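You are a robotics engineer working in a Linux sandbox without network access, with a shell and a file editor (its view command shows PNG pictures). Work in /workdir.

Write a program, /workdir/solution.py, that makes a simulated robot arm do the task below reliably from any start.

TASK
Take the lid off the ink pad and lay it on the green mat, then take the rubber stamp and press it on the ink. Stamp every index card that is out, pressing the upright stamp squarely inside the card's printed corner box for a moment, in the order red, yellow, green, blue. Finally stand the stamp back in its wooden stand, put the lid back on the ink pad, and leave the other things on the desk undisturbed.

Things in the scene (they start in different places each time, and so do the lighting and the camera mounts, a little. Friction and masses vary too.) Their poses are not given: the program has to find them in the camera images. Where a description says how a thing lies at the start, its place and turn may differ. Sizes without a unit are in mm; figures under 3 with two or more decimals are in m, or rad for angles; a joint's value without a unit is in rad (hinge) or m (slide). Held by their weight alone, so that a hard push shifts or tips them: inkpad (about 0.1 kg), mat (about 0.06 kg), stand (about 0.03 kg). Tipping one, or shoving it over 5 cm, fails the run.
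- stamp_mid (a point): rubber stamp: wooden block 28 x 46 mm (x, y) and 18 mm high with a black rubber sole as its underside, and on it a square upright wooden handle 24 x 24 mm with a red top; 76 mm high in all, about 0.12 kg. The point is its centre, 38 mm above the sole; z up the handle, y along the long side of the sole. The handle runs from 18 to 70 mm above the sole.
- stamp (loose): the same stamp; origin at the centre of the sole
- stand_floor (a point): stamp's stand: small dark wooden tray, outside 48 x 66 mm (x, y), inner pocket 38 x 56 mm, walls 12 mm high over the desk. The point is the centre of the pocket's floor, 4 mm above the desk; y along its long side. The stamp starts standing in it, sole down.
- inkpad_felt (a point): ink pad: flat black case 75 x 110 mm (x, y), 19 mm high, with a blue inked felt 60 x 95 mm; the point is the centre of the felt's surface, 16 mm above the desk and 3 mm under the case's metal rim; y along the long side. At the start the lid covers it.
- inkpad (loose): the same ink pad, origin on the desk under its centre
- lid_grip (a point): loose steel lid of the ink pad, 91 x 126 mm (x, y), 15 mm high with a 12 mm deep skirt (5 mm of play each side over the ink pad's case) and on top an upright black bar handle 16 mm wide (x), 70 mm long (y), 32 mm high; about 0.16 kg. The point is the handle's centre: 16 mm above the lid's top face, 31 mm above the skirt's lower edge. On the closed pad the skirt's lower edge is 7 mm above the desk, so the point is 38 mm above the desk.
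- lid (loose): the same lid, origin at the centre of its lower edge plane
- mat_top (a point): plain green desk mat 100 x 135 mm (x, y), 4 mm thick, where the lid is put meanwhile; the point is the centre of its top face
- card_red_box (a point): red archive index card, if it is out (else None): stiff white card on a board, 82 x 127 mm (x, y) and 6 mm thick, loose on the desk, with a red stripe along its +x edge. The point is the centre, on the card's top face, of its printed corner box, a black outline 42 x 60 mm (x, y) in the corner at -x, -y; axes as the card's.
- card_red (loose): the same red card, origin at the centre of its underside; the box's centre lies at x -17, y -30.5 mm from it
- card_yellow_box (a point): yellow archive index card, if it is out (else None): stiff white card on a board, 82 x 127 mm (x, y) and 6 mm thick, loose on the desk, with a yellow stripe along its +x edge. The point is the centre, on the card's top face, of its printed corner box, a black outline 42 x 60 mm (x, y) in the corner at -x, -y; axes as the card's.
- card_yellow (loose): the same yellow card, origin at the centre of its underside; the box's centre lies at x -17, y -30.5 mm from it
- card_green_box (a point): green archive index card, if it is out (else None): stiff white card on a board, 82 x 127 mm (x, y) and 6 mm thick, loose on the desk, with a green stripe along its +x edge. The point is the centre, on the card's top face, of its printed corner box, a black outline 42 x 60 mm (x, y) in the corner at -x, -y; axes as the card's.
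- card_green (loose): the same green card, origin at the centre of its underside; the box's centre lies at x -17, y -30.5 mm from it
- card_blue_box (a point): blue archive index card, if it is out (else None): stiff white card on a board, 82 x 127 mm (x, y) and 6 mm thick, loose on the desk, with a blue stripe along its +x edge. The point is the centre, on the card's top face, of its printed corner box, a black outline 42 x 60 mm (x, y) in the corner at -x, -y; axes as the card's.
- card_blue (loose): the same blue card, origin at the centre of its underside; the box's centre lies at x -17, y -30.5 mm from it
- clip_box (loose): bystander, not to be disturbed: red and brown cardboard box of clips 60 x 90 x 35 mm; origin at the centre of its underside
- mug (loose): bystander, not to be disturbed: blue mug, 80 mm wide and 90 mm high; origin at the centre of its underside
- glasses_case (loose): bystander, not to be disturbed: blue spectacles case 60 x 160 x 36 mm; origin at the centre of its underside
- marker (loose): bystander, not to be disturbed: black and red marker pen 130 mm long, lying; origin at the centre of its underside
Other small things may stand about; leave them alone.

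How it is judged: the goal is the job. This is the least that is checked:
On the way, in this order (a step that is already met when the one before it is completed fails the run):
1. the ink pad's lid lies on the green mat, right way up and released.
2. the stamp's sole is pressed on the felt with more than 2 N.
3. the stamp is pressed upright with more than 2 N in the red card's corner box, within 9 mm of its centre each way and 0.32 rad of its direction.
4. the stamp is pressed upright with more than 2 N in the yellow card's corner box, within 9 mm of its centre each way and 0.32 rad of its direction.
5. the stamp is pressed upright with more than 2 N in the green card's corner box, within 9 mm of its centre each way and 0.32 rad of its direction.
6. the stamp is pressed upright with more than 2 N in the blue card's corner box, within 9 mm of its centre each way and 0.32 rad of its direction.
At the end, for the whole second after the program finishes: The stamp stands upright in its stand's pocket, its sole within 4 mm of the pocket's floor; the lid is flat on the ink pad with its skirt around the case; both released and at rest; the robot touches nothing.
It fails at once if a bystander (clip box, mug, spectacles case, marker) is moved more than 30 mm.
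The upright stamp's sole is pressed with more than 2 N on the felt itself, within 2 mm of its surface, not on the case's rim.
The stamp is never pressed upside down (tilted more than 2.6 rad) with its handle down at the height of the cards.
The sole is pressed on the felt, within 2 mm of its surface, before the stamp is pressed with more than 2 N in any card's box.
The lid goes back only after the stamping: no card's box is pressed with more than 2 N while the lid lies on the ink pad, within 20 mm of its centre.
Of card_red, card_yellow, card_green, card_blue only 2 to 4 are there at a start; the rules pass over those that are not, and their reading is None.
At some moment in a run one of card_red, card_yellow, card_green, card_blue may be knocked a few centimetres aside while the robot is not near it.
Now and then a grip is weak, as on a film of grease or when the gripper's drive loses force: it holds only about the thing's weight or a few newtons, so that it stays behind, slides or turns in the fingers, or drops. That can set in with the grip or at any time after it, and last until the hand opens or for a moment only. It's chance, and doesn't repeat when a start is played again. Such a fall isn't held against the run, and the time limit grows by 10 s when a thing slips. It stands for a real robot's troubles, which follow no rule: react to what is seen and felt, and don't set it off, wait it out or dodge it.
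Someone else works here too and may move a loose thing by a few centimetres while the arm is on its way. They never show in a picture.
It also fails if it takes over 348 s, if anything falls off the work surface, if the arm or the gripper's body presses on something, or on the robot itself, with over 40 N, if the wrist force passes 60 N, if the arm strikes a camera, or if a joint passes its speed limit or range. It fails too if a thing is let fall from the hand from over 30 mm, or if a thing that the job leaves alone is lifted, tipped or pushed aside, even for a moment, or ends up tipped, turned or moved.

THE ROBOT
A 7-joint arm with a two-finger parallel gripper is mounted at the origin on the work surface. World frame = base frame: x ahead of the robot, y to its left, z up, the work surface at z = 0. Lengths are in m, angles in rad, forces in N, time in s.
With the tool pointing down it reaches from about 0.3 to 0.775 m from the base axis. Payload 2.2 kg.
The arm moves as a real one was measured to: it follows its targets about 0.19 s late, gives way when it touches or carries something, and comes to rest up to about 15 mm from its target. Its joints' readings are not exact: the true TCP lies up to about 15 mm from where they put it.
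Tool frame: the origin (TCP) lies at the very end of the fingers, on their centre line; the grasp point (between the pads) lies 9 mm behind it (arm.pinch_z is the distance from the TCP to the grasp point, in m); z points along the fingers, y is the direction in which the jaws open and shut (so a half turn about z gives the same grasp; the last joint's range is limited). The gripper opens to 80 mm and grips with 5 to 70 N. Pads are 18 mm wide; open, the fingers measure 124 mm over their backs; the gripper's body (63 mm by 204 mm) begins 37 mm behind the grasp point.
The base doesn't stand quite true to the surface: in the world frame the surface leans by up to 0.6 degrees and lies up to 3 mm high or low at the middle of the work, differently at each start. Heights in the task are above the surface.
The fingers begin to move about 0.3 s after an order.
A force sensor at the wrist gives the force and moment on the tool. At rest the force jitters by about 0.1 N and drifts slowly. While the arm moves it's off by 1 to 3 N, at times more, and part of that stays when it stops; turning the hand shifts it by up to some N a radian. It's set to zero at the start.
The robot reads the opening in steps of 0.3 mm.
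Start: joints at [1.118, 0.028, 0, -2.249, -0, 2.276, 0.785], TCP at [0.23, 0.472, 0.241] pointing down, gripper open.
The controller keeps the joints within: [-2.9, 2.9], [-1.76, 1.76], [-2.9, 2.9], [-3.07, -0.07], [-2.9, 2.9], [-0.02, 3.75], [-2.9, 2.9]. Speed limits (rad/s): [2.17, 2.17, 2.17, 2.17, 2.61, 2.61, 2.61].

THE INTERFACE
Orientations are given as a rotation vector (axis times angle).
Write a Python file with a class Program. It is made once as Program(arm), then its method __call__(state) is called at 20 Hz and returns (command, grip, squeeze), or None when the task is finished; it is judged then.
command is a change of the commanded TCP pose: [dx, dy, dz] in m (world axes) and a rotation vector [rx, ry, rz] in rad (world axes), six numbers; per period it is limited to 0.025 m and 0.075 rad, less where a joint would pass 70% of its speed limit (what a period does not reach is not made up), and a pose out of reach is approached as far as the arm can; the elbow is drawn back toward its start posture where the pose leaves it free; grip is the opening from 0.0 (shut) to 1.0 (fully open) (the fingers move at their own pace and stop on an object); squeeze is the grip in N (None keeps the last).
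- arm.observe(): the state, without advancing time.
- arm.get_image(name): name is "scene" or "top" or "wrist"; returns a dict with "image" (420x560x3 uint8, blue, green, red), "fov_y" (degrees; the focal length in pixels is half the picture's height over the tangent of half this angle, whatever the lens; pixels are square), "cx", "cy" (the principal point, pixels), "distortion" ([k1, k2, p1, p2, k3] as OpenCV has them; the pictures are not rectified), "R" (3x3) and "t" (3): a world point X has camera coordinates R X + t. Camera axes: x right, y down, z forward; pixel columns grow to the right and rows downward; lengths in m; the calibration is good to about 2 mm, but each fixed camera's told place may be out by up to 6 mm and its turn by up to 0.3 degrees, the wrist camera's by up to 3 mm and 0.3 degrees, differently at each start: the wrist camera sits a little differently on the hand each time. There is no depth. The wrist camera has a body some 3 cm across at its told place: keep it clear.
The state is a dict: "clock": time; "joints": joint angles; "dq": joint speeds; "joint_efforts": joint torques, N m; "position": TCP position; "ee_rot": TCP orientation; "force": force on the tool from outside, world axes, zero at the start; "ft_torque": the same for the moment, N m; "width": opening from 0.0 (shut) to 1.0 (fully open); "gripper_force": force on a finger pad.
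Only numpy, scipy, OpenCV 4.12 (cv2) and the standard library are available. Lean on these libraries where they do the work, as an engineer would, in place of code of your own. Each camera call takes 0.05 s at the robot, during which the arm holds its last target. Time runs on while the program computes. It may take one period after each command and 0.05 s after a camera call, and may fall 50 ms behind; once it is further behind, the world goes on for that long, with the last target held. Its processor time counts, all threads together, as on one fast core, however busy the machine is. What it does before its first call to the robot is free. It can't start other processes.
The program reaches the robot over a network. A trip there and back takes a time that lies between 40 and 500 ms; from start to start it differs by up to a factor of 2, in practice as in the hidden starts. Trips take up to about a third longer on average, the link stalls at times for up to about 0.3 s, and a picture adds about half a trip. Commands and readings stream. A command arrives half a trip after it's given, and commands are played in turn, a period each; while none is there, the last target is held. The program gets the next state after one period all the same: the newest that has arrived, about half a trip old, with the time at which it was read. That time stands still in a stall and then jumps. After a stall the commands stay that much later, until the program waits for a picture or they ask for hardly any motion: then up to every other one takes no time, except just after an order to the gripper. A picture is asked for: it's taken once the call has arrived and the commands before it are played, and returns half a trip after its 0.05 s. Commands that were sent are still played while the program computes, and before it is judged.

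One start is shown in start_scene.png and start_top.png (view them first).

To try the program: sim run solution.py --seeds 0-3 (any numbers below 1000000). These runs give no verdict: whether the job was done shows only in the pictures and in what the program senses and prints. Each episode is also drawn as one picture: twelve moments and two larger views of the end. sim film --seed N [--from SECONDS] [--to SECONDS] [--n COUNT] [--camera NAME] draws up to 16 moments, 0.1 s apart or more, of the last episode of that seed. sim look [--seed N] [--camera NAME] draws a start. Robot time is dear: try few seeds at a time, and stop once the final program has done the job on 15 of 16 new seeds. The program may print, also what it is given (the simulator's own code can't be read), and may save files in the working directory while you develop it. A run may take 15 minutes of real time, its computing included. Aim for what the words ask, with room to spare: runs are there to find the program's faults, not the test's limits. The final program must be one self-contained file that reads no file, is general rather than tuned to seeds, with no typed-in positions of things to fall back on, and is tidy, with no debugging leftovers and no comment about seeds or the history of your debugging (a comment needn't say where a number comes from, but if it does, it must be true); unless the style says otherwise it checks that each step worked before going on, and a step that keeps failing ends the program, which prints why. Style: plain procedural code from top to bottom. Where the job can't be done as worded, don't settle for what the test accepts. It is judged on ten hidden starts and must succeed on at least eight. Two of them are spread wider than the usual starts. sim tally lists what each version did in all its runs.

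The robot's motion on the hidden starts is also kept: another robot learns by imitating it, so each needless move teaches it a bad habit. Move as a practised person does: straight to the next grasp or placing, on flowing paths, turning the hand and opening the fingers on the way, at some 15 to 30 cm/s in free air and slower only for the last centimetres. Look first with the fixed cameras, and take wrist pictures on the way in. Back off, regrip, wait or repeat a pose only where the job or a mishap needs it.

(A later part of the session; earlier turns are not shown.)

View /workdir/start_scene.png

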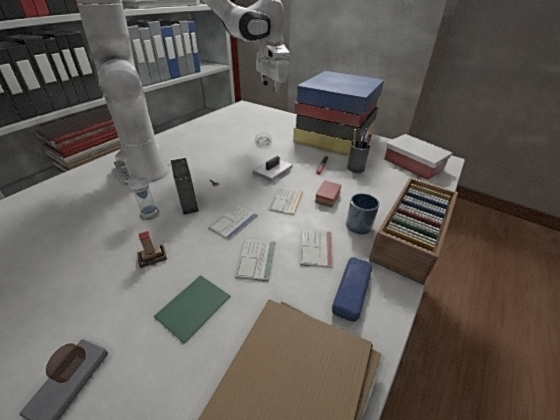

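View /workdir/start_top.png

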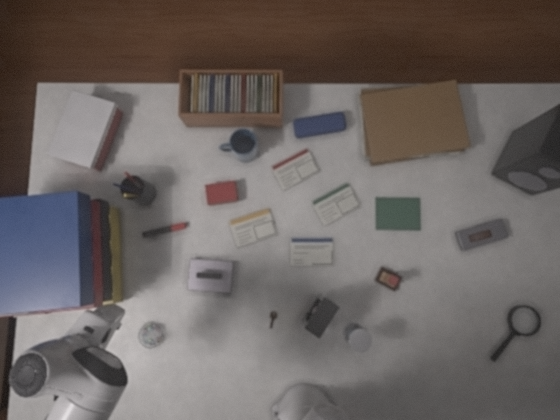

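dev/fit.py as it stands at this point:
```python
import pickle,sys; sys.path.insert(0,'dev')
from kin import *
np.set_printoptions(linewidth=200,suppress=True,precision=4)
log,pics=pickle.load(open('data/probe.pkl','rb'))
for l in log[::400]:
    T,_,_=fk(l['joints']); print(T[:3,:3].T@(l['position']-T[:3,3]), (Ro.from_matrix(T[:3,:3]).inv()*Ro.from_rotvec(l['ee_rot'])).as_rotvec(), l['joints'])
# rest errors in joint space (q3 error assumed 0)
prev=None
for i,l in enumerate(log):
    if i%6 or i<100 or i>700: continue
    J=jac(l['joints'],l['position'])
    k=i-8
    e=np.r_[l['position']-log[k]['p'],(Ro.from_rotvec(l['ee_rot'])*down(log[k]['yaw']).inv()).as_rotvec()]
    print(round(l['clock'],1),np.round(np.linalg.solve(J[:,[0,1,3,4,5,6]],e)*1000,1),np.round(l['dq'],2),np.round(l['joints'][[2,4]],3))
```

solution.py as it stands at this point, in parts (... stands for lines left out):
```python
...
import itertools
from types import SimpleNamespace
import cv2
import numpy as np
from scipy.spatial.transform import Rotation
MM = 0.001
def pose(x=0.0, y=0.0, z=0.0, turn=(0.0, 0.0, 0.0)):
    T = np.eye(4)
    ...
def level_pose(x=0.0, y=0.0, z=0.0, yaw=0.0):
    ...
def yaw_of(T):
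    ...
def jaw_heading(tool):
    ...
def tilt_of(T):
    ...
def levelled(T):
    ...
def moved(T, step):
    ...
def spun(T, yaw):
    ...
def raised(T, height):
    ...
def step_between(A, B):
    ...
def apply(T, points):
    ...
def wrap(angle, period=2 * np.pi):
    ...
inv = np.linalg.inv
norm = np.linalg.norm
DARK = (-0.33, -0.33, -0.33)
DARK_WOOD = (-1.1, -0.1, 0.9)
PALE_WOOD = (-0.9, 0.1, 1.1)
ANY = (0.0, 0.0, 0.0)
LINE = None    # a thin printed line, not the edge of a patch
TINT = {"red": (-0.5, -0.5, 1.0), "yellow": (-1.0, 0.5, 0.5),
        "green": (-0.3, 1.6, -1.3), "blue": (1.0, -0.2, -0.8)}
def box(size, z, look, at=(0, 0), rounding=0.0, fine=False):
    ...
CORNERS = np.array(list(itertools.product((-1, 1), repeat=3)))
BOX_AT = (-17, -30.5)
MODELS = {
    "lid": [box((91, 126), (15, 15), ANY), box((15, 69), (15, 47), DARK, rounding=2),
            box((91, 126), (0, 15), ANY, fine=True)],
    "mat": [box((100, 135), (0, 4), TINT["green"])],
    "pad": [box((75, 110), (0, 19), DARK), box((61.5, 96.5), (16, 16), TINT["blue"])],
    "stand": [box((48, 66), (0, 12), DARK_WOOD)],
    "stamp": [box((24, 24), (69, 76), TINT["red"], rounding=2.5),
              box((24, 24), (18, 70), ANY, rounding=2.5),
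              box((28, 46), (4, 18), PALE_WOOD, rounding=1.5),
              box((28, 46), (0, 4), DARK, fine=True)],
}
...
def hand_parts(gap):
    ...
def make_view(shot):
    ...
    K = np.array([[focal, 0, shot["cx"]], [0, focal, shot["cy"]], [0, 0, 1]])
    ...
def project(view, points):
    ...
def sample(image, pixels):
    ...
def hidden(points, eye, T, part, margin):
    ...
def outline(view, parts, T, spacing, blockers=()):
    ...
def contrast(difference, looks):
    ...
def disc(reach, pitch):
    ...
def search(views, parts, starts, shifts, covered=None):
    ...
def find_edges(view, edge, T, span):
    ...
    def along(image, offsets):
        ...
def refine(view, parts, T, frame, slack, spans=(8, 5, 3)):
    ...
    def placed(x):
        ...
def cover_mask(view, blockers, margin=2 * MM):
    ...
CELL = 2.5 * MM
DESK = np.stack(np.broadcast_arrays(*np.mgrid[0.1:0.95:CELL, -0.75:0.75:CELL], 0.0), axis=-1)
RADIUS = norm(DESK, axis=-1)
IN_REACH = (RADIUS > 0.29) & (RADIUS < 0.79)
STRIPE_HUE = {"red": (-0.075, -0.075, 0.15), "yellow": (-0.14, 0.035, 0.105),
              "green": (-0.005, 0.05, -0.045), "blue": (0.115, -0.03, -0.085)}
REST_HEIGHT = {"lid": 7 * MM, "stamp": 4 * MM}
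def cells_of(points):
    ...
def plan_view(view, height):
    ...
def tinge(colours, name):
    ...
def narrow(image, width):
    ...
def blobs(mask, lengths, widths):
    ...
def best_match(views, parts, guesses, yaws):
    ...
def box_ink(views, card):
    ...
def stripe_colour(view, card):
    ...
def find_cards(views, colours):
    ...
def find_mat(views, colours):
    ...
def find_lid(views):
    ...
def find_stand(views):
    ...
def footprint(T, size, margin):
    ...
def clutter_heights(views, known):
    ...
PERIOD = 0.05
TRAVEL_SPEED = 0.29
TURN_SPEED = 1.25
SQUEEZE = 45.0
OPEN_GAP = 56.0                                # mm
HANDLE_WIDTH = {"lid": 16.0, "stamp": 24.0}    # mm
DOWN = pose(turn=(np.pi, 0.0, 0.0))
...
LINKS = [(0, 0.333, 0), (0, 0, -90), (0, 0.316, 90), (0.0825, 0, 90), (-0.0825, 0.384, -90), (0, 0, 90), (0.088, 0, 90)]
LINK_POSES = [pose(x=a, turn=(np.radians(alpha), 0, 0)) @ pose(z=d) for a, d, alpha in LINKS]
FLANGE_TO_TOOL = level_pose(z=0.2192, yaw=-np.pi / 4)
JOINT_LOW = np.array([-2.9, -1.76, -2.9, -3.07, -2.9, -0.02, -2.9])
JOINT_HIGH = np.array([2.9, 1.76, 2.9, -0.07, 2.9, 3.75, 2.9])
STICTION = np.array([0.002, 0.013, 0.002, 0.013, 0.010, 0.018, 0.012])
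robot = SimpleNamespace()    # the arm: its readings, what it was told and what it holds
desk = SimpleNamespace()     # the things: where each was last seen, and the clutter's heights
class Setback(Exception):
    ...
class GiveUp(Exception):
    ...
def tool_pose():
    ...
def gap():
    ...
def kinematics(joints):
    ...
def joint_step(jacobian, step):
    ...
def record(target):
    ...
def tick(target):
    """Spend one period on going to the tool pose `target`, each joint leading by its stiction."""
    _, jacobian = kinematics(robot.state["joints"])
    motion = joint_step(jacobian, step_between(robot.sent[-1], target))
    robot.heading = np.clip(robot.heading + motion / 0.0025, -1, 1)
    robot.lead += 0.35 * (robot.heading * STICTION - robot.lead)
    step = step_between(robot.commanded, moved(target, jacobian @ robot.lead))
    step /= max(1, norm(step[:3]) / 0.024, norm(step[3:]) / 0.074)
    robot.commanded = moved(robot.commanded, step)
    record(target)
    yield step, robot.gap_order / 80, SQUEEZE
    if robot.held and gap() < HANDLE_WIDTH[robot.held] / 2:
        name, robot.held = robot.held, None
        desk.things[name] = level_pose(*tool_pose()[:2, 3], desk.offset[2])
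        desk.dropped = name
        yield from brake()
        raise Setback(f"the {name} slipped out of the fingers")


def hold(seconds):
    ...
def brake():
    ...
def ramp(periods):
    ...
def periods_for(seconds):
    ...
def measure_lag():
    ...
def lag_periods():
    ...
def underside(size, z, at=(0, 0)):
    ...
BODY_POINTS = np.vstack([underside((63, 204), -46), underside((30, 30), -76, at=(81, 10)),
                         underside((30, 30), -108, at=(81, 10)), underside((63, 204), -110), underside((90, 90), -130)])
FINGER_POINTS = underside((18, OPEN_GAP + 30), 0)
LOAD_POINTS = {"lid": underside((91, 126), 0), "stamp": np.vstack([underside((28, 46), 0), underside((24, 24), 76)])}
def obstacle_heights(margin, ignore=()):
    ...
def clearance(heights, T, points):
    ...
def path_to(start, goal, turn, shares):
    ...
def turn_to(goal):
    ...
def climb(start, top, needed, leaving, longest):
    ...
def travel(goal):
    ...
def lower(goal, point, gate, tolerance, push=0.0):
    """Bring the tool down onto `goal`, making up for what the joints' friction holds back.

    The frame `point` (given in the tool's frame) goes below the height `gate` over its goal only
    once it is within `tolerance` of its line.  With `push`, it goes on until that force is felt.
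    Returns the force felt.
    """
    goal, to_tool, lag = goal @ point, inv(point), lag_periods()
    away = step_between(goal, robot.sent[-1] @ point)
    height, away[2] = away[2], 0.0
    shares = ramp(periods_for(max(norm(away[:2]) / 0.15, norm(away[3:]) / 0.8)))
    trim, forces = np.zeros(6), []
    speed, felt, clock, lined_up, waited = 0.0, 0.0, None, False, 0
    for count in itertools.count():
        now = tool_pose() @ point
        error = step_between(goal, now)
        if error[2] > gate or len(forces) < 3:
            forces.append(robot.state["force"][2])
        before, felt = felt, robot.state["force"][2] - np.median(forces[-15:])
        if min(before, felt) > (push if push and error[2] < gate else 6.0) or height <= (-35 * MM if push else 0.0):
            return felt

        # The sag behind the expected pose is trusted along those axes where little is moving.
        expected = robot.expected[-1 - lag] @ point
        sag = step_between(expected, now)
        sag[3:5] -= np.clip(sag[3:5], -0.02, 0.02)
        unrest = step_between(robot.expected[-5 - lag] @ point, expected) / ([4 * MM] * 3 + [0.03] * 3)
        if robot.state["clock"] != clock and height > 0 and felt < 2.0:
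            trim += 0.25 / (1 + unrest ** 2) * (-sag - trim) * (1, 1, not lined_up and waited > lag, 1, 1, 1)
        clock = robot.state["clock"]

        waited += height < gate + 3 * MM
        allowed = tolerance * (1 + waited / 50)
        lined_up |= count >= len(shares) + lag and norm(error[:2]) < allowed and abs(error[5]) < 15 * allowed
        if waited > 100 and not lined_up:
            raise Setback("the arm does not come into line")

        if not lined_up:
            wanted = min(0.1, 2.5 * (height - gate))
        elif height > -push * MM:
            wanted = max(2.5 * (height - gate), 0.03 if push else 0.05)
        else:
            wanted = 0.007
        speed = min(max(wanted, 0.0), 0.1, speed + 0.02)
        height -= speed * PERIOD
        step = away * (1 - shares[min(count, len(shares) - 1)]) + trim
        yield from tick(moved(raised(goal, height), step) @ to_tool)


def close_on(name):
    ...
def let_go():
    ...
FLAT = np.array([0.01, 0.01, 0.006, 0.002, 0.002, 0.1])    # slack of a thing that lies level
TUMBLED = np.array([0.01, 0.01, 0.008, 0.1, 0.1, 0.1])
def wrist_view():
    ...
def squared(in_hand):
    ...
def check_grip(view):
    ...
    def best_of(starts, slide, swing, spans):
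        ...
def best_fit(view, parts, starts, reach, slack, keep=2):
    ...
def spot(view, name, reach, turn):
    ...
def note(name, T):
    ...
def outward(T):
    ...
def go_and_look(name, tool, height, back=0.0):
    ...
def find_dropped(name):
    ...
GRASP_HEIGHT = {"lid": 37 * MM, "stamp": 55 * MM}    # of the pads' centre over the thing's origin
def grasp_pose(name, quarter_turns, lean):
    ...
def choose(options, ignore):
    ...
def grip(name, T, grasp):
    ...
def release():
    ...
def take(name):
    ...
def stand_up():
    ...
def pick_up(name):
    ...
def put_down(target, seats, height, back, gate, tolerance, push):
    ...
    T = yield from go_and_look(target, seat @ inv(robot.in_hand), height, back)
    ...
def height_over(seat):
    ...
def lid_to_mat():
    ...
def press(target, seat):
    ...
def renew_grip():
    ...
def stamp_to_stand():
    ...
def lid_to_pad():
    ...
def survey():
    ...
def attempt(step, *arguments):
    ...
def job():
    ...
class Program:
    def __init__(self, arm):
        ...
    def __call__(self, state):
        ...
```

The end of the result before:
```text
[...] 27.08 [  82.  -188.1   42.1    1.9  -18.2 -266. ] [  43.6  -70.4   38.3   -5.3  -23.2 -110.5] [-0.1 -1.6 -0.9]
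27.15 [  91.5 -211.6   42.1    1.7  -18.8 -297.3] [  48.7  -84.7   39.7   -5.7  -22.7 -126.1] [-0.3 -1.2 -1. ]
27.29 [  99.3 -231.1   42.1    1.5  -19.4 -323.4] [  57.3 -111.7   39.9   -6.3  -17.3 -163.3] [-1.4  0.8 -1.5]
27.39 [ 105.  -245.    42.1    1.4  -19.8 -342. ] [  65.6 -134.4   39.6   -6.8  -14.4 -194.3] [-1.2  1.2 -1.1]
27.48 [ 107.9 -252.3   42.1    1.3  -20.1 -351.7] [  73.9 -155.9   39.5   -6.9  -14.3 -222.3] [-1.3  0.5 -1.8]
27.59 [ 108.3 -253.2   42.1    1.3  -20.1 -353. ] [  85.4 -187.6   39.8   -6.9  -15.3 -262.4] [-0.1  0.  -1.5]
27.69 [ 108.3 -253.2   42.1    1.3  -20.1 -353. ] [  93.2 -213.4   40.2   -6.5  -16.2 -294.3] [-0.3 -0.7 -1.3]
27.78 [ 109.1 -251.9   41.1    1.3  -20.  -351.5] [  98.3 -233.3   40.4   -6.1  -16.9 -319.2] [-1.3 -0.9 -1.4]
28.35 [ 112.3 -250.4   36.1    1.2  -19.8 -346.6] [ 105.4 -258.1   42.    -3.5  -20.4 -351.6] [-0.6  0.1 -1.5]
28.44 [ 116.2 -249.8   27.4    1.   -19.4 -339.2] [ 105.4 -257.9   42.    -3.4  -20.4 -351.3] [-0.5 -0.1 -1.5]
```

```bash
cd /workdir && mkdir -p data/v3 && cp data/run_{4947,7151,3079,4132}.pkl data/v3/ && cp solution.py dev/v3.py && cat > dev/seg.py <<'E'
import sys,pickle; sys.path[:0]=['.','dev']
from v3 import *
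segs=[]
for key in '4947 7151 3079 4132'.split():
    LOG,mount,cl=pickle.load(open('data/v3/run_%s.pkl'%key,'rb')); T=LOG.ticks
    h=np.zeros(7);lead=np.zeros(7);prev=T[0]['sent'];C=[]
    for l in T:
        _,J=kinematics(l['joints']); h=np.clip(h+joint_step(J,step_between(prev,l['sent']))/.0025,-1,1); lead+=.35*(h*STICTION-lead)
        C.append(moved(l['sent'],J@lead)); prev=l['sent']
    for i,goal,pt in LOG.ev:
        if i+45>len(T) or T[i+1]['clock']-T[i]['clock']<.25: continue
        L=T[i+1:i+45]; t=np.array([l['clock'] for l in L]); f=np.array([l['force'][2] for l in L])
        ok=np.cumsum(f-np.median(f[:20])>1.5)==0
        segs.append(dict(key=key,t=t-t[0],q=np.array([l['joints'] for l in L]),dq=L[0]['dq'],ok=ok,C=np.array(C[i-1:i+45]),held=T[i]['held'],goal=goal,pt=pt))
print(len(segs),[s['ok'].sum() for s in segs]); pickle.dump(segs,open('data/segs.pkl','wb'))
E
python3 dev/seg.py
cat > dev/fit.py <<'E'
import sys,pickle; sys.path[:0]=['.','dev']
from v3 import *
from scipy.optimize import least_squares
np.set_printoptions(linewidth=220,suppress=True,precision=2)
def mats(q):
    T,fr=np.eye(4),[]
    for link,a in zip(LINK_POSES,q): T=T@link@level_pose(yaw=a); fr.append(T)
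    fr=np.array(fr); ax=fr[:,:3,2]; O=fr[:,:3,3]; M=np.zeros((7,7))
    for k,(m,c,I) in enumerate([(5,(0,0,-.05),.02),(.65,(0,-.03,0),.02),(3.2,(.03,.04,-.066),.03),(3.6,(-.053,.104,.027),.025),(1.2,(-.012,.04,-.04),.03),(1.67,(.06,-.014,-.01),.004),(1.5,(0,0,.11),.008)]):
        p=apply(fr[k],np.array(c)); Jv=np.cross(ax,p-O).T; Jw=ax.T.copy(); Jv[:,k+1:]=0; Jw[:,k+1:]=0; M+=m*Jv.T@Jv+I*Jw.T@Jw
    p=apply(fr[6],np.array([0,0,.107]))
    return M,np.vstack([np.cross(ax,p-O).T,ax.T])
P0=np.array([40,30,50,25,35,25,10, 750,15, 4,6,5,5,3,2,1, 37,2, .5,1,.6,.8,.8,.7,.3, .1,.004])
def KD(P,J):
    Jt=J.swapaxes(-1,-2)
    return np.diag(P[:7])+Jt@np.diag([P[7]]*3+[P[8]]*3)@J, np.diag(P[9:16])+Jt@np.diag([P[16]]*3+[P[17]]*3)@J
if __name__=='__main__':
  segs=pickle.load(open('data/segs.pkl','rb')); n=len(segs)
  QD=[];MM_=[];JJ=[];JT=[]
  for s in segs:
    q=s['q'][0].copy(); qd=[]
    for C in s['C']:
        for _ in range(3): T,J=kinematics(q); q=q+joint_step(J,step_between(T,C))
        qd.append(q)
    QD.append(qd); M,J=mats(s['q'][20]); MM_.append(M); JJ.append(J); JT.append([kinematics(q)[1] for q in s['q']])
  QD,MM_,JJ,JT=map(np.array,(QD,MM_,JJ,JT)); Q=np.array([s['q'] for s in segs]); TT=np.array([s['t'] for s in segs]); OK=np.array([s['ok'] for s in segs])&(TT<2.3)
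  dt=.0125; r=np.arange(n)
  def sim(P,delay):
    K,D=KD(P,JJ); M=MM_+np.eye(7)*P[25]; q=Q[:,0].copy(); v=np.array([s['dq'] for s in segs]); out=[q]
    A=M/dt+D
    for k in range(190):
        u=np.clip((k*dt-delay)/.05,0,44.99); i=u.astype(int); f=(u-i)[:,None]; qd=QD[r,i]*(1-f)+QD[r,i+1]*f
        b=(M@v[...,None]/dt+K@(qd-q)[...,None])
        for _ in range(3):
            v=np.linalg.solve(A+np.eye(7)*(P[18:25]/np.hypot(v,P[26]))[:,None],b)[...,0]
        q=q+v*dt; out.append(q)
    out=np.array(out); u=np.clip(TT/dt,0,189.9); i=u.astype(int); f=(u-i)[...,None]
    qq=out[i,r[:,None]]*(1-f)+out[i+1,r[:,None]]*f
    return (JT@(qq-Q)[...,None])[...,0]*OK[...,None]*[1000,1000,1000,150,150,100]
  P=P0.copy()
  for it in range(3):
    ds=np.arange(-.1,.6,.02); c=np.array([(sim(P,np.full(n,d))**2).sum((1,2)) for d in ds]); delay=ds[c.argmin(0)]
    e=sim(P,delay); print('rms',np.sqrt((e[OK]**2).mean(0)),'med',np.median(abs(e[OK]),0))
    x=least_squares(lambda x:np.r_[sim(P0*np.exp(x),delay).ravel(),x*4],np.log(P/P0),loss='soft_l1',max_nfev=8,diff_step=None,x_scale=1).x; P=P0*np.exp(x); print(P)
  e=sim(P,delay); print('rms',np.sqrt((e[OK]**2).mean(0)),'med',np.median(abs(e[OK]),0)); print(delay); np.save('data/P.npy',P)
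  K,D=KD(P,JJ[0]); print(np.linalg.inv(K)*P[18:25]*1000)
E
time python3 dev/fit.py
```

```text
41 [np.int64(44), np.int64(37), np.int64(44), np.int64(38), np.int64(40), np.int64(34), np.int64(44), np.int64(44), np.int64(44), np.int64(44), np.int64(34), np.int64(44), np.int64(35), np.int64(36), np.int64(30), np.int64(39), np.int64(31), np.int64(32), np.int64(44), np.int64(40), np.int64(44), np.int64(37), np.int64(44), np.int64(38), np.int64(32), np.int64(31), np.int64(37), np.int64(30), np.int64(32), np.int64(44), np.int64(44), np.int64(44), np.int64(38), np.int64(44), np.int64(43), np.int64(44), np.int64(36), np.int64(44), np.int64(44), np.int64(40), np.int64(44)]
rms [1.46 1.95 2.   0.86 0.68 0.56] med [0.98 1.13 1.23 0.39 0.47 0.34]
[  38.95   81.01  241.14   31.04   70.14   55.43   12.57 1041.3    11.16    3.43   15.56    4.69    4.81   15.14    1.45    0.59   73.27    1.14    0.89    1.35    1.32    1.71    0.95    1.44    0.39    0.02    0.  ]
rms [1.08 1.59 1.77 0.77 0.55 0.47] med [0.61 1.   0.91 0.46 0.37 0.27]
[ 33.99  68.48 242.2   27.48  64.4   48.54  11.3  912.26  10.09   4.24  13.     4.71   4.83  14.13   1.56   0.65  69.02   1.03   0.77   1.21   1.37   1.48   0.88   1.26   0.35   0.01   0.  ]
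rms [1.06 1.58 1.74 0.76 0.54 0.47] med [0.59 0.99 0.91 0.46 0.36 0.27]
[ 34.78  62.74 186.89  25.32  65.32  42.1   10.98 784.38   9.45   4.09  11.31   4.82   4.54  14.82   1.59   0.63  63.5    1.03   0.7    1.15   1.06   1.31   0.87   1.1    0.34   0.01   0.  ]
rms [1.06 1.58 1.73 0.76 0.53 0.47] med [0.58 1.   0.93 0.45 0.34 0.27]
[0.32 0.28 0.3  0.28 0.28 0.22 0.24 0.32 0.32 0.24 0.24 0.26 0.22 0.22 0.22 0.2  0.24 0.26 0.34 0.26 0.38 0.24 0.36 0.32 0.38 0.4  0.26 0.26 0.26 0.3  0.28 0.32 0.24 0.42 0.26 0.28 0.24 0.44 0.28 0.26 0.28]
[[ 4.34  0.04 -4.16 -0.39  0.34  0.25  0.41]
 [ 0.03  6.72 -0.14  7.24  0.04  0.21  0.02]
 [-2.75 -0.15  4.83  0.04 -0.19  0.08  0.  ]
 [-0.21  6.35  0.03 13.8   0.02 -5.64  0.03]
 [ 0.28  0.06 -0.23  0.03 12.12  0.03 -1.66]
 [ 0.16  0.22  0.08 -6.68  0.02 22.4   0.01]
 [ 0.85  0.07  0.01  0.11 -4.31  0.02 17.24]]

real	0m22.779s
user	0m30.292s
sys	0m0.105s
```

```bash
cd /workdir && python3 - <<'E'
s=open('dev/fit.py').read()
s=s.replace(".1,.004])",".1,.004]+[1]*(7+4+2))")
s=s.replace("b=(M@v[...,None]/dt+K@(qd-q)[...,None])","b=(M@v[...,None]/dt+K@(qd-q)[...,None])+bias[...,None]")
s=s.replace("    A=M/dt+D\n","    A=M/dt+D; bias=np.log(P[27:34])-JT[:,20,2]*(HL*1.57*P[38]+HS*1.18*P[39])[:,None]; fr=P[18:25]*P[34:38][RUN][:,None]\n")
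s=s.replace("(P[18:25]/np.hypot(v,P[26]))","(fr/np.hypot(v,P[26]))")
s=s.replace("  dt=.0125;","  HL=np.array([s['held']=='lid' for s in segs]); HS=np.array([s['held']=='stamp' for s in segs]); RUN=np.array(['4947 7151 3079 4132'.split().index(s['key']) for s in segs])\n  dt=.0125;")
s=s.replace("x*4]","x*2]").replace("max_nfev=8","max_nfev=12")
s+="  for k in (3,12,25): print((e[k,::3]).T[:3])\n"
open('dev/fit.py','w').write(s)
E
time python3 dev/fit.py
```

```text
rms [1.41 1.86 1.76 0.86 0.66 0.57] med [0.9  1.09 0.88 0.37 0.39 0.34]
[  35.86   88.54  168.13   72.81   62.32   79.71   29.93 1068.44   36.44    2.96   19.24    2.8     9.07    5.18    0.86    0.64   51.99    3.61    0.55    1.88    0.61    1.29    0.62    1.51    0.64    0.01    0.
    0.57    2.94    0.73    1.26    0.57    1.53    0.92    1.7     1.68    1.74    1.67    1.98    2.62]
rms [0.86 1.22 1.27 0.74 0.46 0.41] med [0.5  0.75 0.55 0.39 0.28 0.22]
[ 44.92  69.3  125.47  60.92  58.86  67.59  24.88 918.42  33.27   5.47  15.07   1.96   8.12   5.02   1.11   0.62  51.68   3.09   0.56   1.79   0.49   1.2    0.67   1.46   0.63   0.01   0.     0.59   2.25   0.75   1.24
   0.59   1.46   0.93   1.53   1.51   1.56   1.48   1.71   2.53]
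rms [0.83 1.22 1.24 0.73 0.45 0.4 ] med [0.48 0.73 0.51 0.4  0.27 0.21]
[ 57.59  59.74 122.06  57.54  53.37  60.69  22.62 838.78  32.45   5.9   13.34   2.45   7.57   4.67   1.25   0.64  50.59   3.18   0.56   1.66   0.46   1.17   0.66   1.4    0.63   0.01   0.     0.61   1.78   0.75   1.26
   0.62   1.42   0.93   1.45   1.41   1.49   1.42   1.67   2.55]
rms [0.83 1.23 1.22 0.72 0.45 0.4 ] med [0.47 0.73 0.49 0.4  0.27 0.21]
[0.32 0.3  0.28 0.3  0.3  0.26 0.3  0.3  0.32 0.24 0.26 0.26 0.24 0.24 0.24 0.22 0.26 0.28 0.32 0.28 0.36 0.26 0.36 0.34 0.4  0.44 0.26 0.3  0.28 0.3  0.3  0.28 0.26 0.42 0.28 0.32 0.28 0.46 0.26 0.28 0.3 ]
[[ 3.55  0.14 -2.14 -0.22  0.74  0.09  0.57]
 [ 0.05  8.36 -0.07  4.88  0.1   0.91  0.01]
 [-2.62 -0.26  2.61  0.02 -0.57  0.18  0.27]
 [-0.11  6.94  0.01  8.83  0.03 -4.12  0.04]
 [ 0.63  0.25 -0.4   0.05  9.08  0.07 -3.82]
 [ 0.04  1.08  0.06 -3.44  0.04 17.13  0.  ]
 [ 0.52  0.03  0.19  0.08 -4.04  0.   13.61]]
[[ 0.    0.37  0.45  0.5   0.63  0.34 -0.09 -0.36 -0.49 -0.55 -0.28  0.36  0.37 -0.   -0.  ]
 [ 0.   -0.47 -0.28 -0.05  0.02  0.69  0.46  0.06  0.52  0.87  1.18  1.46  1.46 -0.   -0.  ]
 [ 0.   -0.39 -0.54 -0.34  1.2  -0.14 -0.2   0.8   0.46 -0.48 -0.53  0.39  0.4  -0.   -0.  ]]
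[[ 0.    0.48  0.19 -1.33 -0.42 -0.37 -0.82 -0.35  0.06 -0.38 -0.65 -0.42 -0.   -0.   -0.  ]
 [ 0.    0.42  0.63  0.74  0.88  1.99  1.47  0.79  0.63  0.54  0.67  0.87  0.    0.    0.  ]
 [ 0.    0.38  0.44  1.    0.54 -0.98 -0.22  0.82  1.11  0.15 -0.56 -0.06 -0.   -0.   -0.  ]]
[[ 0.   -0.09  0.02 -0.7  -0.7  -0.94 -0.19 -0.14 -0.05  0.08 -0.09 -0.   -0.   -0.   -0.  ]
 [ 0.    0.22  0.22  0.04  0.5   1.01  1.08  0.89  1.23  1.35  1.15  0.    0.    0.    0.  ]
 [ 0.   -1.02 -1.13 -0.27  0.88  0.92  0.86  0.85  0.68  0.17 -0.44 -0.   -0.   -0.   -0.  ]]

real	0m52.861s
user	1m5.481s
sys	0m0.193s
```

```bash
cd /workdir && cat > dev/plant.py <<'E'
import sys,os; os.environ['OPENBLAS_NUM_THREADS']='1'; sys.path[:0]=['.','dev']
import numpy as np, importlib
from fit import mats,KD
PB=np.load('data/P.npy')
PA=np.r_[34.78,62.74,186.89,25.32,65.32,42.1,10.98,784.38,9.45,4.09,11.31,4.82,4.54,14.82,1.59,.63,63.5,1.03,.7,1.15,1.06,1.31,.87,1.1,.34,.01,PB[26],[1]*13]
Q0=np.array([1.118,.028,0,-2.249,0,2.276,.785])
def episode(S,seed,trace=False):
    g=np.random.default_rng(seed); P=PB if seed%3 else PA; R=S.robot; d=S.desk
    fr=P[18:25]*P[34]*g.uniform(.8,1.2,7); bias=np.log(P[27:34]); lag=int(g.integers(3,8))
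    q=Q0.copy(); v=np.zeros(7); qd=q.copy(); cmd=S.kinematics(q)[0]; queue=[np.zeros(6)]*lag; w=S.SimpleNamespace(t=0,floor=-1,goal=None)
    def state(f=0):
        T=S.kinematics(q)[0]; return dict(clock=w.t,joints=q.copy(),dq=v.copy(),position=T[:3,3],ee_rot=S.Rotation.from_matrix(T[:3,:3]).as_rotvec(),force=np.array([0,0,f]),width=.3,gripper_force=0)
    R.state=state(); R.commanded=cmd.copy(); R.sent=[cmd]*40; R.expected=[cmd]*40; R.heading=np.zeros(7); R.lead=np.zeros(7); R.lags=[6]; R.held=None; R.gap_order=56
    d.things={}; d.clutter=np.zeros(S.RADIUS.shape,'f4'); d.offset=np.zeros(3); S.obstacle_heights=lambda *a:d.clutter
    res=[]
    def job():
        for k in range(4):
            r,a=g.uniform(.36,.68),g.uniform(-.7,.7); push=3.0*(k>0); z=.04 if k==0 else .06
            goal=S.level_pose(r*np.cos(a),r*np.sin(a),z,a+g.uniform(-1.2,1.2))@S.DOWN
            h,back,gate,tol=[(.062,0,.026,.004),(.055,.01,.01,.003),(.048,.015,.014,.0015),(.048,.035,.018,.0015)][k]
            if g.random()<.6: d.clutter[np.abs(S.norm(S.DESK-(goal[:3,3]+R.sent[-1][:3,3])/2*(1,1,0),axis=-1))<.03]=g.uniform(.05,.12)
            yield from S.travel(S.raised(goal,h)@S.pose(x=-back)); d.clutter[:]=0
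            yield from S.hold(.2)
            for _ in range(lag+3): S.record(R.sent[-1]); yield np.zeros(6),0,0
            goal=S.moved(goal,g.normal(size=6)*[.005,.005,.003,0,0,.04]); t=w.t; w.goal=goal; w.floor=goal[2,3] if push else -1; w.hit=None; w.low=1; w.rim=None; w.gate=gate-.006
            try: yield from S.lower(goal,S.pose(z=.046*(k>0)),gate,tol,push)
            except S.Setback: print('setback')
            t=w.t-t; yield from S.hold(.7)
            e=S.step_between(goal@S.pose(z=.046*(k>0)),S.tool_pose()@S.pose(z=.046*(k>0)))
            res.append((k,t,S.norm(e[:2] if w.hit is None else w.hit[:2])*1000,(w.rim or 0)*1000,e[2]*1000,abs(e[5])*1000,R.state['force'][2]))
            w.floor=-1; w.goal=None
            yield from S.travel(S.raised(R.sent[-1],.03))
    for step,_,_ in job():
        queue.append(step); cmd=S.moved(cmd,queue.pop(0)); old=qd.copy()
        for _ in range(2):
            T,J=S.kinematics(qd); qd=qd+S.joint_step(J,S.step_between(T,cmd))
        qd=qd+(np.eye(7)-np.linalg.pinv(J)@J)@(Q0-qd)*.01
        M,Jf=mats(q); M=M+np.eye(7)*P[25]; K,D=KD(P,Jf); T,J=S.kinematics(q); dt=.0125; q0=q.copy()
        for k in range(4):
            f=max(0,w.floor-T[2,3]-J[2]@(q-q0))*8000
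            b=M@v/dt+K@(old+(qd-old)*k/4-q)+bias+J[2]*(f-1.2)
            A=M/dt+D+(np.outer(J[2],J[2])*8000*dt*2 if f else 0)+((np.outer(J[0],J[0])+np.outer(J[1],J[1]))*300*f)
            for _ in range(3): v=np.linalg.solve(A+np.diag(fr/np.hypot(v,P[26])),b)
            q=q+v*dt
        w.t+=.05; R.state=state(f)
        if w.goal is not None:
            pt=S.pose(z=.046*(w.floor>0)); e=S.step_between(w.goal@pt,T@pt)
            if e[2]<w.gate and w.rim is None: w.rim=S.norm(e[:2])
            if f and w.hit is None: w.hit=e
            if trace and round(w.t*20)%2: print('%.2f'%w.t,(S.step_between(w.goal@pt,cmd@pt)*1000).round(1),(e*1000).round(1),round(f,1))
    return res
def one(a):
    S=importlib.import_module(a[0]); vars(S).update(a[1]); return episode(S,a[2])
def bench(name,n=24,**kw):
    from multiprocessing import Pool
    with Pool() as p: r=np.array(p.map(one,[(name,kw,s) for s in range(n)]))
    pc=lambda x:'%.1f/%.1f/%.1f'%tuple(np.percentile(x,[50,90,100]))
    print(name,kw); 
    print('   grasp t',pc(r[:,0,1]),'lat',pc(r[:,0,2]),'z',np.percentile(r[:,0,4],[0,50,100]).round(1),'| press t',pc(r[:,1,1]),'lat',pc(r[:,1,2]),'F',pc(r[:,1:,6]),'| fine t',pc(r[:,2:,1]),'rim',pc(r[:,2:,3]),'lat',pc(r[:,2:,2]),'yaw',pc(r[:,2:,5]),flush=True)
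E
nproc; cat > dev/t.py <<'E'
from plant import *
bench('v3'); bench('v3',STICTION=np.zeros(7)); bench('v3',STICTION=np.array([2,13,2,13,10,18,12])/2000)
E
time python3 dev/t.py
```

```text
4
v3 {}
   grasp t 1.5/1.7/2.0 lat 2.1/6.2/8.0 z [-8.4 -1.   1.7] | press t 1.7/2.1/2.5 lat 3.7/6.8/7.3 F 8.5/11.7/16.7 | fine t 2.3/3.2/3.7 rim 3.9/7.1/8.7 lat 4.6/7.5/9.9 yaw 2.3/6.0/9.0
v3 {'STICTION': array([0., 0., 0., 0., 0., 0., 0.])}
   grasp t 1.4/1.6/1.7 lat 1.5/2.0/3.6 z [-1.7  0.9  3.5] | press t 2.2/2.5/2.6 lat 0.6/1.7/2.9 F 9.0/12.5/16.3 | fine t 2.5/2.8/3.2 rim 1.7/3.7/4.2 lat 1.0/3.0/4.3 yaw 1.9/9.4/13.5
v3 {'STICTION': array([0.  , 0.01, 0.  , 0.01, 0.01, 0.01, 0.01])}
   grasp t 1.4/1.5/1.6 lat 1.8/3.7/4.1 z [-2.1  0.5  2.8] | press t 2.0/2.2/2.4 lat 0.4/1.2/3.2 F 8.6/10.7/15.1 | fine t 2.3/2.6/3.3 rim 1.4/3.2/4.7 lat 0.7/2.1/3.7 yaw 1.6/6.2/11.8

real	0m34.489s
user	2m5.150s
sys	0m1.245s
```

```bash
cd /workdir && python3 - <<'E'
s=open('dev/v3.py').read()
s=s.replace("motion / 0.0025","motion / HW").replace("robot.heading * STICTION","robot.heading * STICTION * SC").replace("0.25 / (1 + unrest","GAIN / (1 + unrest").replace("[4 * MM] * 3","[UN * MM] * 3")
s=s.replace("(1, 1, not lined_up and waited > lag, 1, 1, 1)","(1, 1, 0, TG, TG, 1)").replace("    trim, forces = np.zeros(6), []","    trim, forces = np.zeros(6), []; trim[2]=-ZT*MM; height+=ZT*MM")
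s=s.replace("waited += height < gate + 3 * MM","waited += height < gate + 3 * MM").replace("wanted = min(0.1, 2.5 * (height - gate))","wanted = min(VM, RT * (height - gate))").replace("max(2.5 * (height - gate), 0.03 if push else 0.05)","max(RT * (height - gate), VS if push else 0.05)").replace("0.0), 0.1, speed + 0.02)","0.0), VM, speed + 0.02)")
s=s.replace("count >= len(shares) + lag and","count >= len(shares) + lag and error[2] < gate + NEAR * MM and")
s+="\nHW=.0025;SC=.5;GAIN=.25;UN=4;TG=1;ZT=1.5;VM=.1;RT=2.5;VS=.03;NEAR=99\n"
open('dev/v4.py','w').write(s)
E
cat > dev/t.py <<'E'
from plant import *
for kw in [{},dict(GAIN=.12),dict(GAIN=.12,SC=.7),dict(GAIN=.06,SC=.7),dict(GAIN=.12,SC=.7,HW=.008),dict(GAIN=.12,SC=1,HW=.012),dict(SC=.35),dict(GAIN=.15,UN=2),dict(GAIN=.15,UN=10),dict(GAIN=.15,TG=0),dict(GAIN=.15,NEAR=15),dict(GAIN=.15,HW=.006)]: bench('v4',**kw)
E
time python3 dev/t.py
```

```text
v4 {}
   grasp t 1.4/1.5/1.7 lat 1.9/3.6/4.1 z [-3.7 -1.4  0.8] | press t 1.9/2.1/2.3 lat 0.4/1.0/2.4 F 9.9/12.6/16.6 | fine t 2.3/2.6/3.8 rim 1.2/3.1/3.7 lat 0.7/2.3/4.1 yaw 1.7/6.4/12.4
v4 {'GAIN': 0.12}
   grasp t 1.4/1.5/1.6 lat 1.4/2.1/2.3 z [-3.2 -0.9  1. ] | press t 2.0/2.2/2.3 lat 0.6/1.2/2.5 F 9.9/12.6/17.4 | fine t 2.3/2.6/2.9 rim 1.3/3.1/3.8 lat 0.8/2.3/3.6 yaw 1.9/6.8/13.4
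v4 {'GAIN': 0.12, 'SC': 0.7}
   grasp t 1.3/1.6/1.8 lat 1.7/2.9/3.8 z [-3.9 -1.1  0.8] | press t 1.9/2.1/2.3 lat 0.4/1.0/2.2 F 9.9/12.0/17.7 | fine t 2.2/2.6/3.4 rim 1.1/2.6/4.5 lat 0.7/2.5/4.9 yaw 1.7/7.4/12.5
v4 {'GAIN': 0.06, 'SC': 0.7}
   grasp t 1.3/1.5/1.6 lat 1.6/3.1/4.2 z [-3.8 -1.3  0.8] | press t 1.9/2.1/2.3 lat 1.0/1.6/3.8 F 10.3/12.7/15.2 | fine t 2.2/2.5/2.9 rim 1.0/2.3/4.2 lat 0.9/2.0/3.8 yaw 2.4/8.5/14.4
v4 {'GAIN': 0.12, 'SC': 0.7, 'HW': 0.008}
   grasp t 1.3/1.4/1.6 lat 1.6/3.3/3.5 z [-3.8 -1.5  0.8] | press t 1.9/2.2/2.3 lat 0.6/2.2/5.0 F 10.1/12.5/15.2 | fine t 2.2/2.8/3.3 rim 1.0/2.7/5.2 lat 0.7/2.6/3.4 yaw 2.1/7.9/11.4
v4 {'GAIN': 0.12, 'SC': 1, 'HW': 0.012}
   grasp t 1.3/1.4/1.9 lat 1.8/4.8/5.5 z [-6.6 -2.4  1.1] | press t 1.9/2.2/2.6 lat 1.2/4.7/6.9 F 10.5/12.8/15.3 | fine t 2.2/2.9/3.9 rim 1.5/4.5/8.0 lat 1.4/3.7/5.9 yaw 2.1/7.4/12.5
v4 {'SC': 0.35}
   grasp t 1.4/1.4/1.6 lat 1.7/2.5/2.6 z [-3.  -0.9  1.6] | press t 2.0/2.2/2.3 lat 0.4/1.0/2.6 F 9.7/12.6/17.9 | fine t 2.4/2.6/3.0 rim 1.4/3.3/4.4 lat 0.8/2.3/3.3 yaw 1.4/5.9/16.6
v4 {'GAIN': 0.15, 'UN': 2}
   grasp t 1.4/1.5/1.6 lat 1.4/2.1/2.4 z [-3.2 -1.   1. ] | press t 2.0/2.3/2.4 lat 0.6/1.2/2.5 F 10.1/12.3/15.5 | fine t 2.4/2.8/3.1 rim 1.4/3.1/4.1 lat 0.7/2.1/3.0 yaw 1.5/6.6/11.3
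v4 {'GAIN': 0.15, 'UN': 10}
   grasp t 1.4/1.5/1.6 lat 1.6/2.4/3.4 z [-3.2 -0.9  0.8] | press t 2.0/2.2/2.3 lat 0.4/1.2/2.2 F 9.9/12.6/17.7 | fine t 2.2/2.6/3.0 rim 1.3/3.1/4.3 lat 0.7/2.3/3.4 yaw 2.0/5.8/11.8
v4 {'GAIN': 0.15, 'TG': 0}
   grasp t 1.4/1.5/1.6 lat 1.5/2.3/2.7 z [-3.2 -0.9  0.8] | press t 2.0/2.2/2.3 lat 0.5/1.2/2.4 F 10.0/12.6/17.6 | fine t 2.3/2.6/2.9 rim 1.2/3.0/4.0 lat 0.7/2.3/3.2 yaw 1.9/6.5/12.4
v4 {'GAIN': 0.15, 'NEAR': 15}
   grasp t 1.5/1.7/1.7 lat 1.4/2.6/2.7 z [-3.5 -0.9  1. ] | press t 2.0/2.2/2.3 lat 0.5/1.0/2.4 F 10.1/12.1/17.6 | fine t 2.3/2.6/2.9 rim 1.2/3.0/4.0 lat 0.7/2.3/3.6 yaw 1.9/6.5/12.4
v4 {'GAIN': 0.15, 'HW': 0.006}
   grasp t 1.4/1.6/1.6 lat 1.4/2.4/2.5 z [-3.3 -1.3  0.8] | press t 2.0/2.2/2.3 lat 0.5/1.3/2.6 F 9.7/12.6/14.7 | fine t 2.3/2.7/2.9 rim 1.0/2.9/4.1 lat 0.7/2.1/3.3 yaw 2.0/7.0/10.4

real	2m6.019s
user	7m55.022s
sys	0m1.273s
```

```bash
cd /workdir && python3 - <<'E'
s=open('dev/v4.py').read()
s=s.replace("        waited += height","        errs.append(error[:2]); ahead=error[:2]+(error[:2]-errs[-3:][0])*AH\n        waited += height").replace("and norm(error[:2]) < allowed","and norm(error[:2]) < allowed and norm(ahead)<allowed").replace("    trim, forces = np.zeros(6), [];","    errs=[]; trim, forces = np.zeros(6), [];")
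s=s.replace("norm(away[:2]) / 0.15","norm(away[:2]) / VL")
s+="GAIN=.13;UN=3;HW=.004;AH=0;VL=.15;ZT=1\n"
open('dev/v4.py','w').write(s)
E
cat > dev/t.py <<'E'
from plant import *
for kw in [{},dict(AH=2),dict(AH=4),dict(AH=2,RT=1.8,VM=.08),dict(AH=2,VS=.02),dict(AH=2,VS=.04),dict(AH=2,SC=.62),dict(AH=2,STICTION=np.array([4,13,4,18,14,22,20])/1000)]: bench('v4',n=40,**kw)
E
time python3 dev/t.py
```

```text
v4 {}
   grasp t 1.4/1.6/1.6 lat 1.3/2.4/4.5 z [-2.8 -0.9  1.7] | press t 2.0/2.3/2.4 lat 0.5/1.0/3.3 F 9.4/11.4/14.3 | fine t 2.3/2.7/3.1 rim 1.1/2.9/3.9 lat 0.8/2.2/3.6 yaw 1.7/7.0/13.3
v4 {'AH': 2}
   grasp t 1.5/1.7/2.1 lat 1.3/2.2/3.7 z [-3.  -0.8  1.5] | press t 2.1/2.3/3.0 lat 0.5/1.0/5.1 F 9.4/11.4/16.6 | fine t 2.4/2.8/3.1 rim 1.2/2.9/4.0 lat 0.9/2.2/3.6 yaw 1.6/7.0/13.2
v4 {'AH': 4}
   grasp t 1.5/1.8/2.1 lat 1.2/2.2/3.7 z [-3.7 -0.9  2.2] | press t 2.1/2.4/3.0 lat 0.5/1.0/5.1 F 9.4/11.4/16.6 | fine t 2.5/2.9/3.3 rim 1.2/2.9/4.1 lat 0.8/2.3/3.6 yaw 1.7/6.5/11.7
v4 {'AH': 2, 'RT': 1.8, 'VM': 0.08}
   grasp t 1.5/1.9/2.2 lat 1.4/2.3/5.2 z [-2.7 -0.9  2.2] | press t 2.2/2.4/3.0 lat 0.4/1.0/5.3 F 9.5/11.2/15.9 | fine t 2.5/2.9/3.2 rim 1.1/2.8/4.2 lat 0.7/1.8/3.0 yaw 1.7/7.3/14.7
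v4 {'AH': 2, 'VS': 0.02}
   grasp t 1.5/1.7/2.1 lat 1.3/2.2/3.7 z [-3.  -0.8  1.5] | press t 2.3/2.5/3.1 lat 0.3/0.7/4.4 F 8.8/10.6/14.6 | fine t 2.7/3.1/3.4 rim 0.9/2.3/3.8 lat 0.4/1.4/2.7 yaw 1.5/6.7/11.6
v4 {'AH': 2, 'VS': 0.04}
   grasp t 1.5/1.7/2.1 lat 1.3/2.2/3.7 z [-3.  -0.8  1.5] | press t 2.0/2.2/2.9 lat 0.7/1.4/5.7 F 10.1/12.3/18.1 | fine t 2.3/2.7/2.9 rim 1.4/3.2/4.6 lat 1.3/3.2/3.9 yaw 1.6/7.3/14.7
v4 {'AH': 2, 'SC': 0.62}
   grasp t 1.5/1.9/2.1 lat 1.3/2.6/4.1 z [-3.8 -0.8  2.2] | press t 2.0/2.3/2.9 lat 0.5/1.1/4.8 F 9.4/11.4/16.3 | fine t 2.4/2.8/3.6 rim 1.0/2.6/4.8 lat 0.7/2.5/4.1 yaw 1.7/6.5/12.4
v4 {'AH': 2, 'STICTION': array([0.  , 0.01, 0.  , 0.02, 0.01, 0.02, 0.02])}
   grasp t 1.6/1.9/2.1 lat 1.4/3.7/4.3 z [-4.  -0.2  3. ] | press t 2.0/2.4/3.0 lat 0.5/1.5/4.0 F 8.6/10.4/15.0 | fine t 2.4/2.9/3.7 rim 1.1/3.1/6.4 lat 0.7/2.7/5.1 yaw 1.3/6.2/10.5

real	2m40.350s
user	9m12.804s
sys	0m0.977s
```

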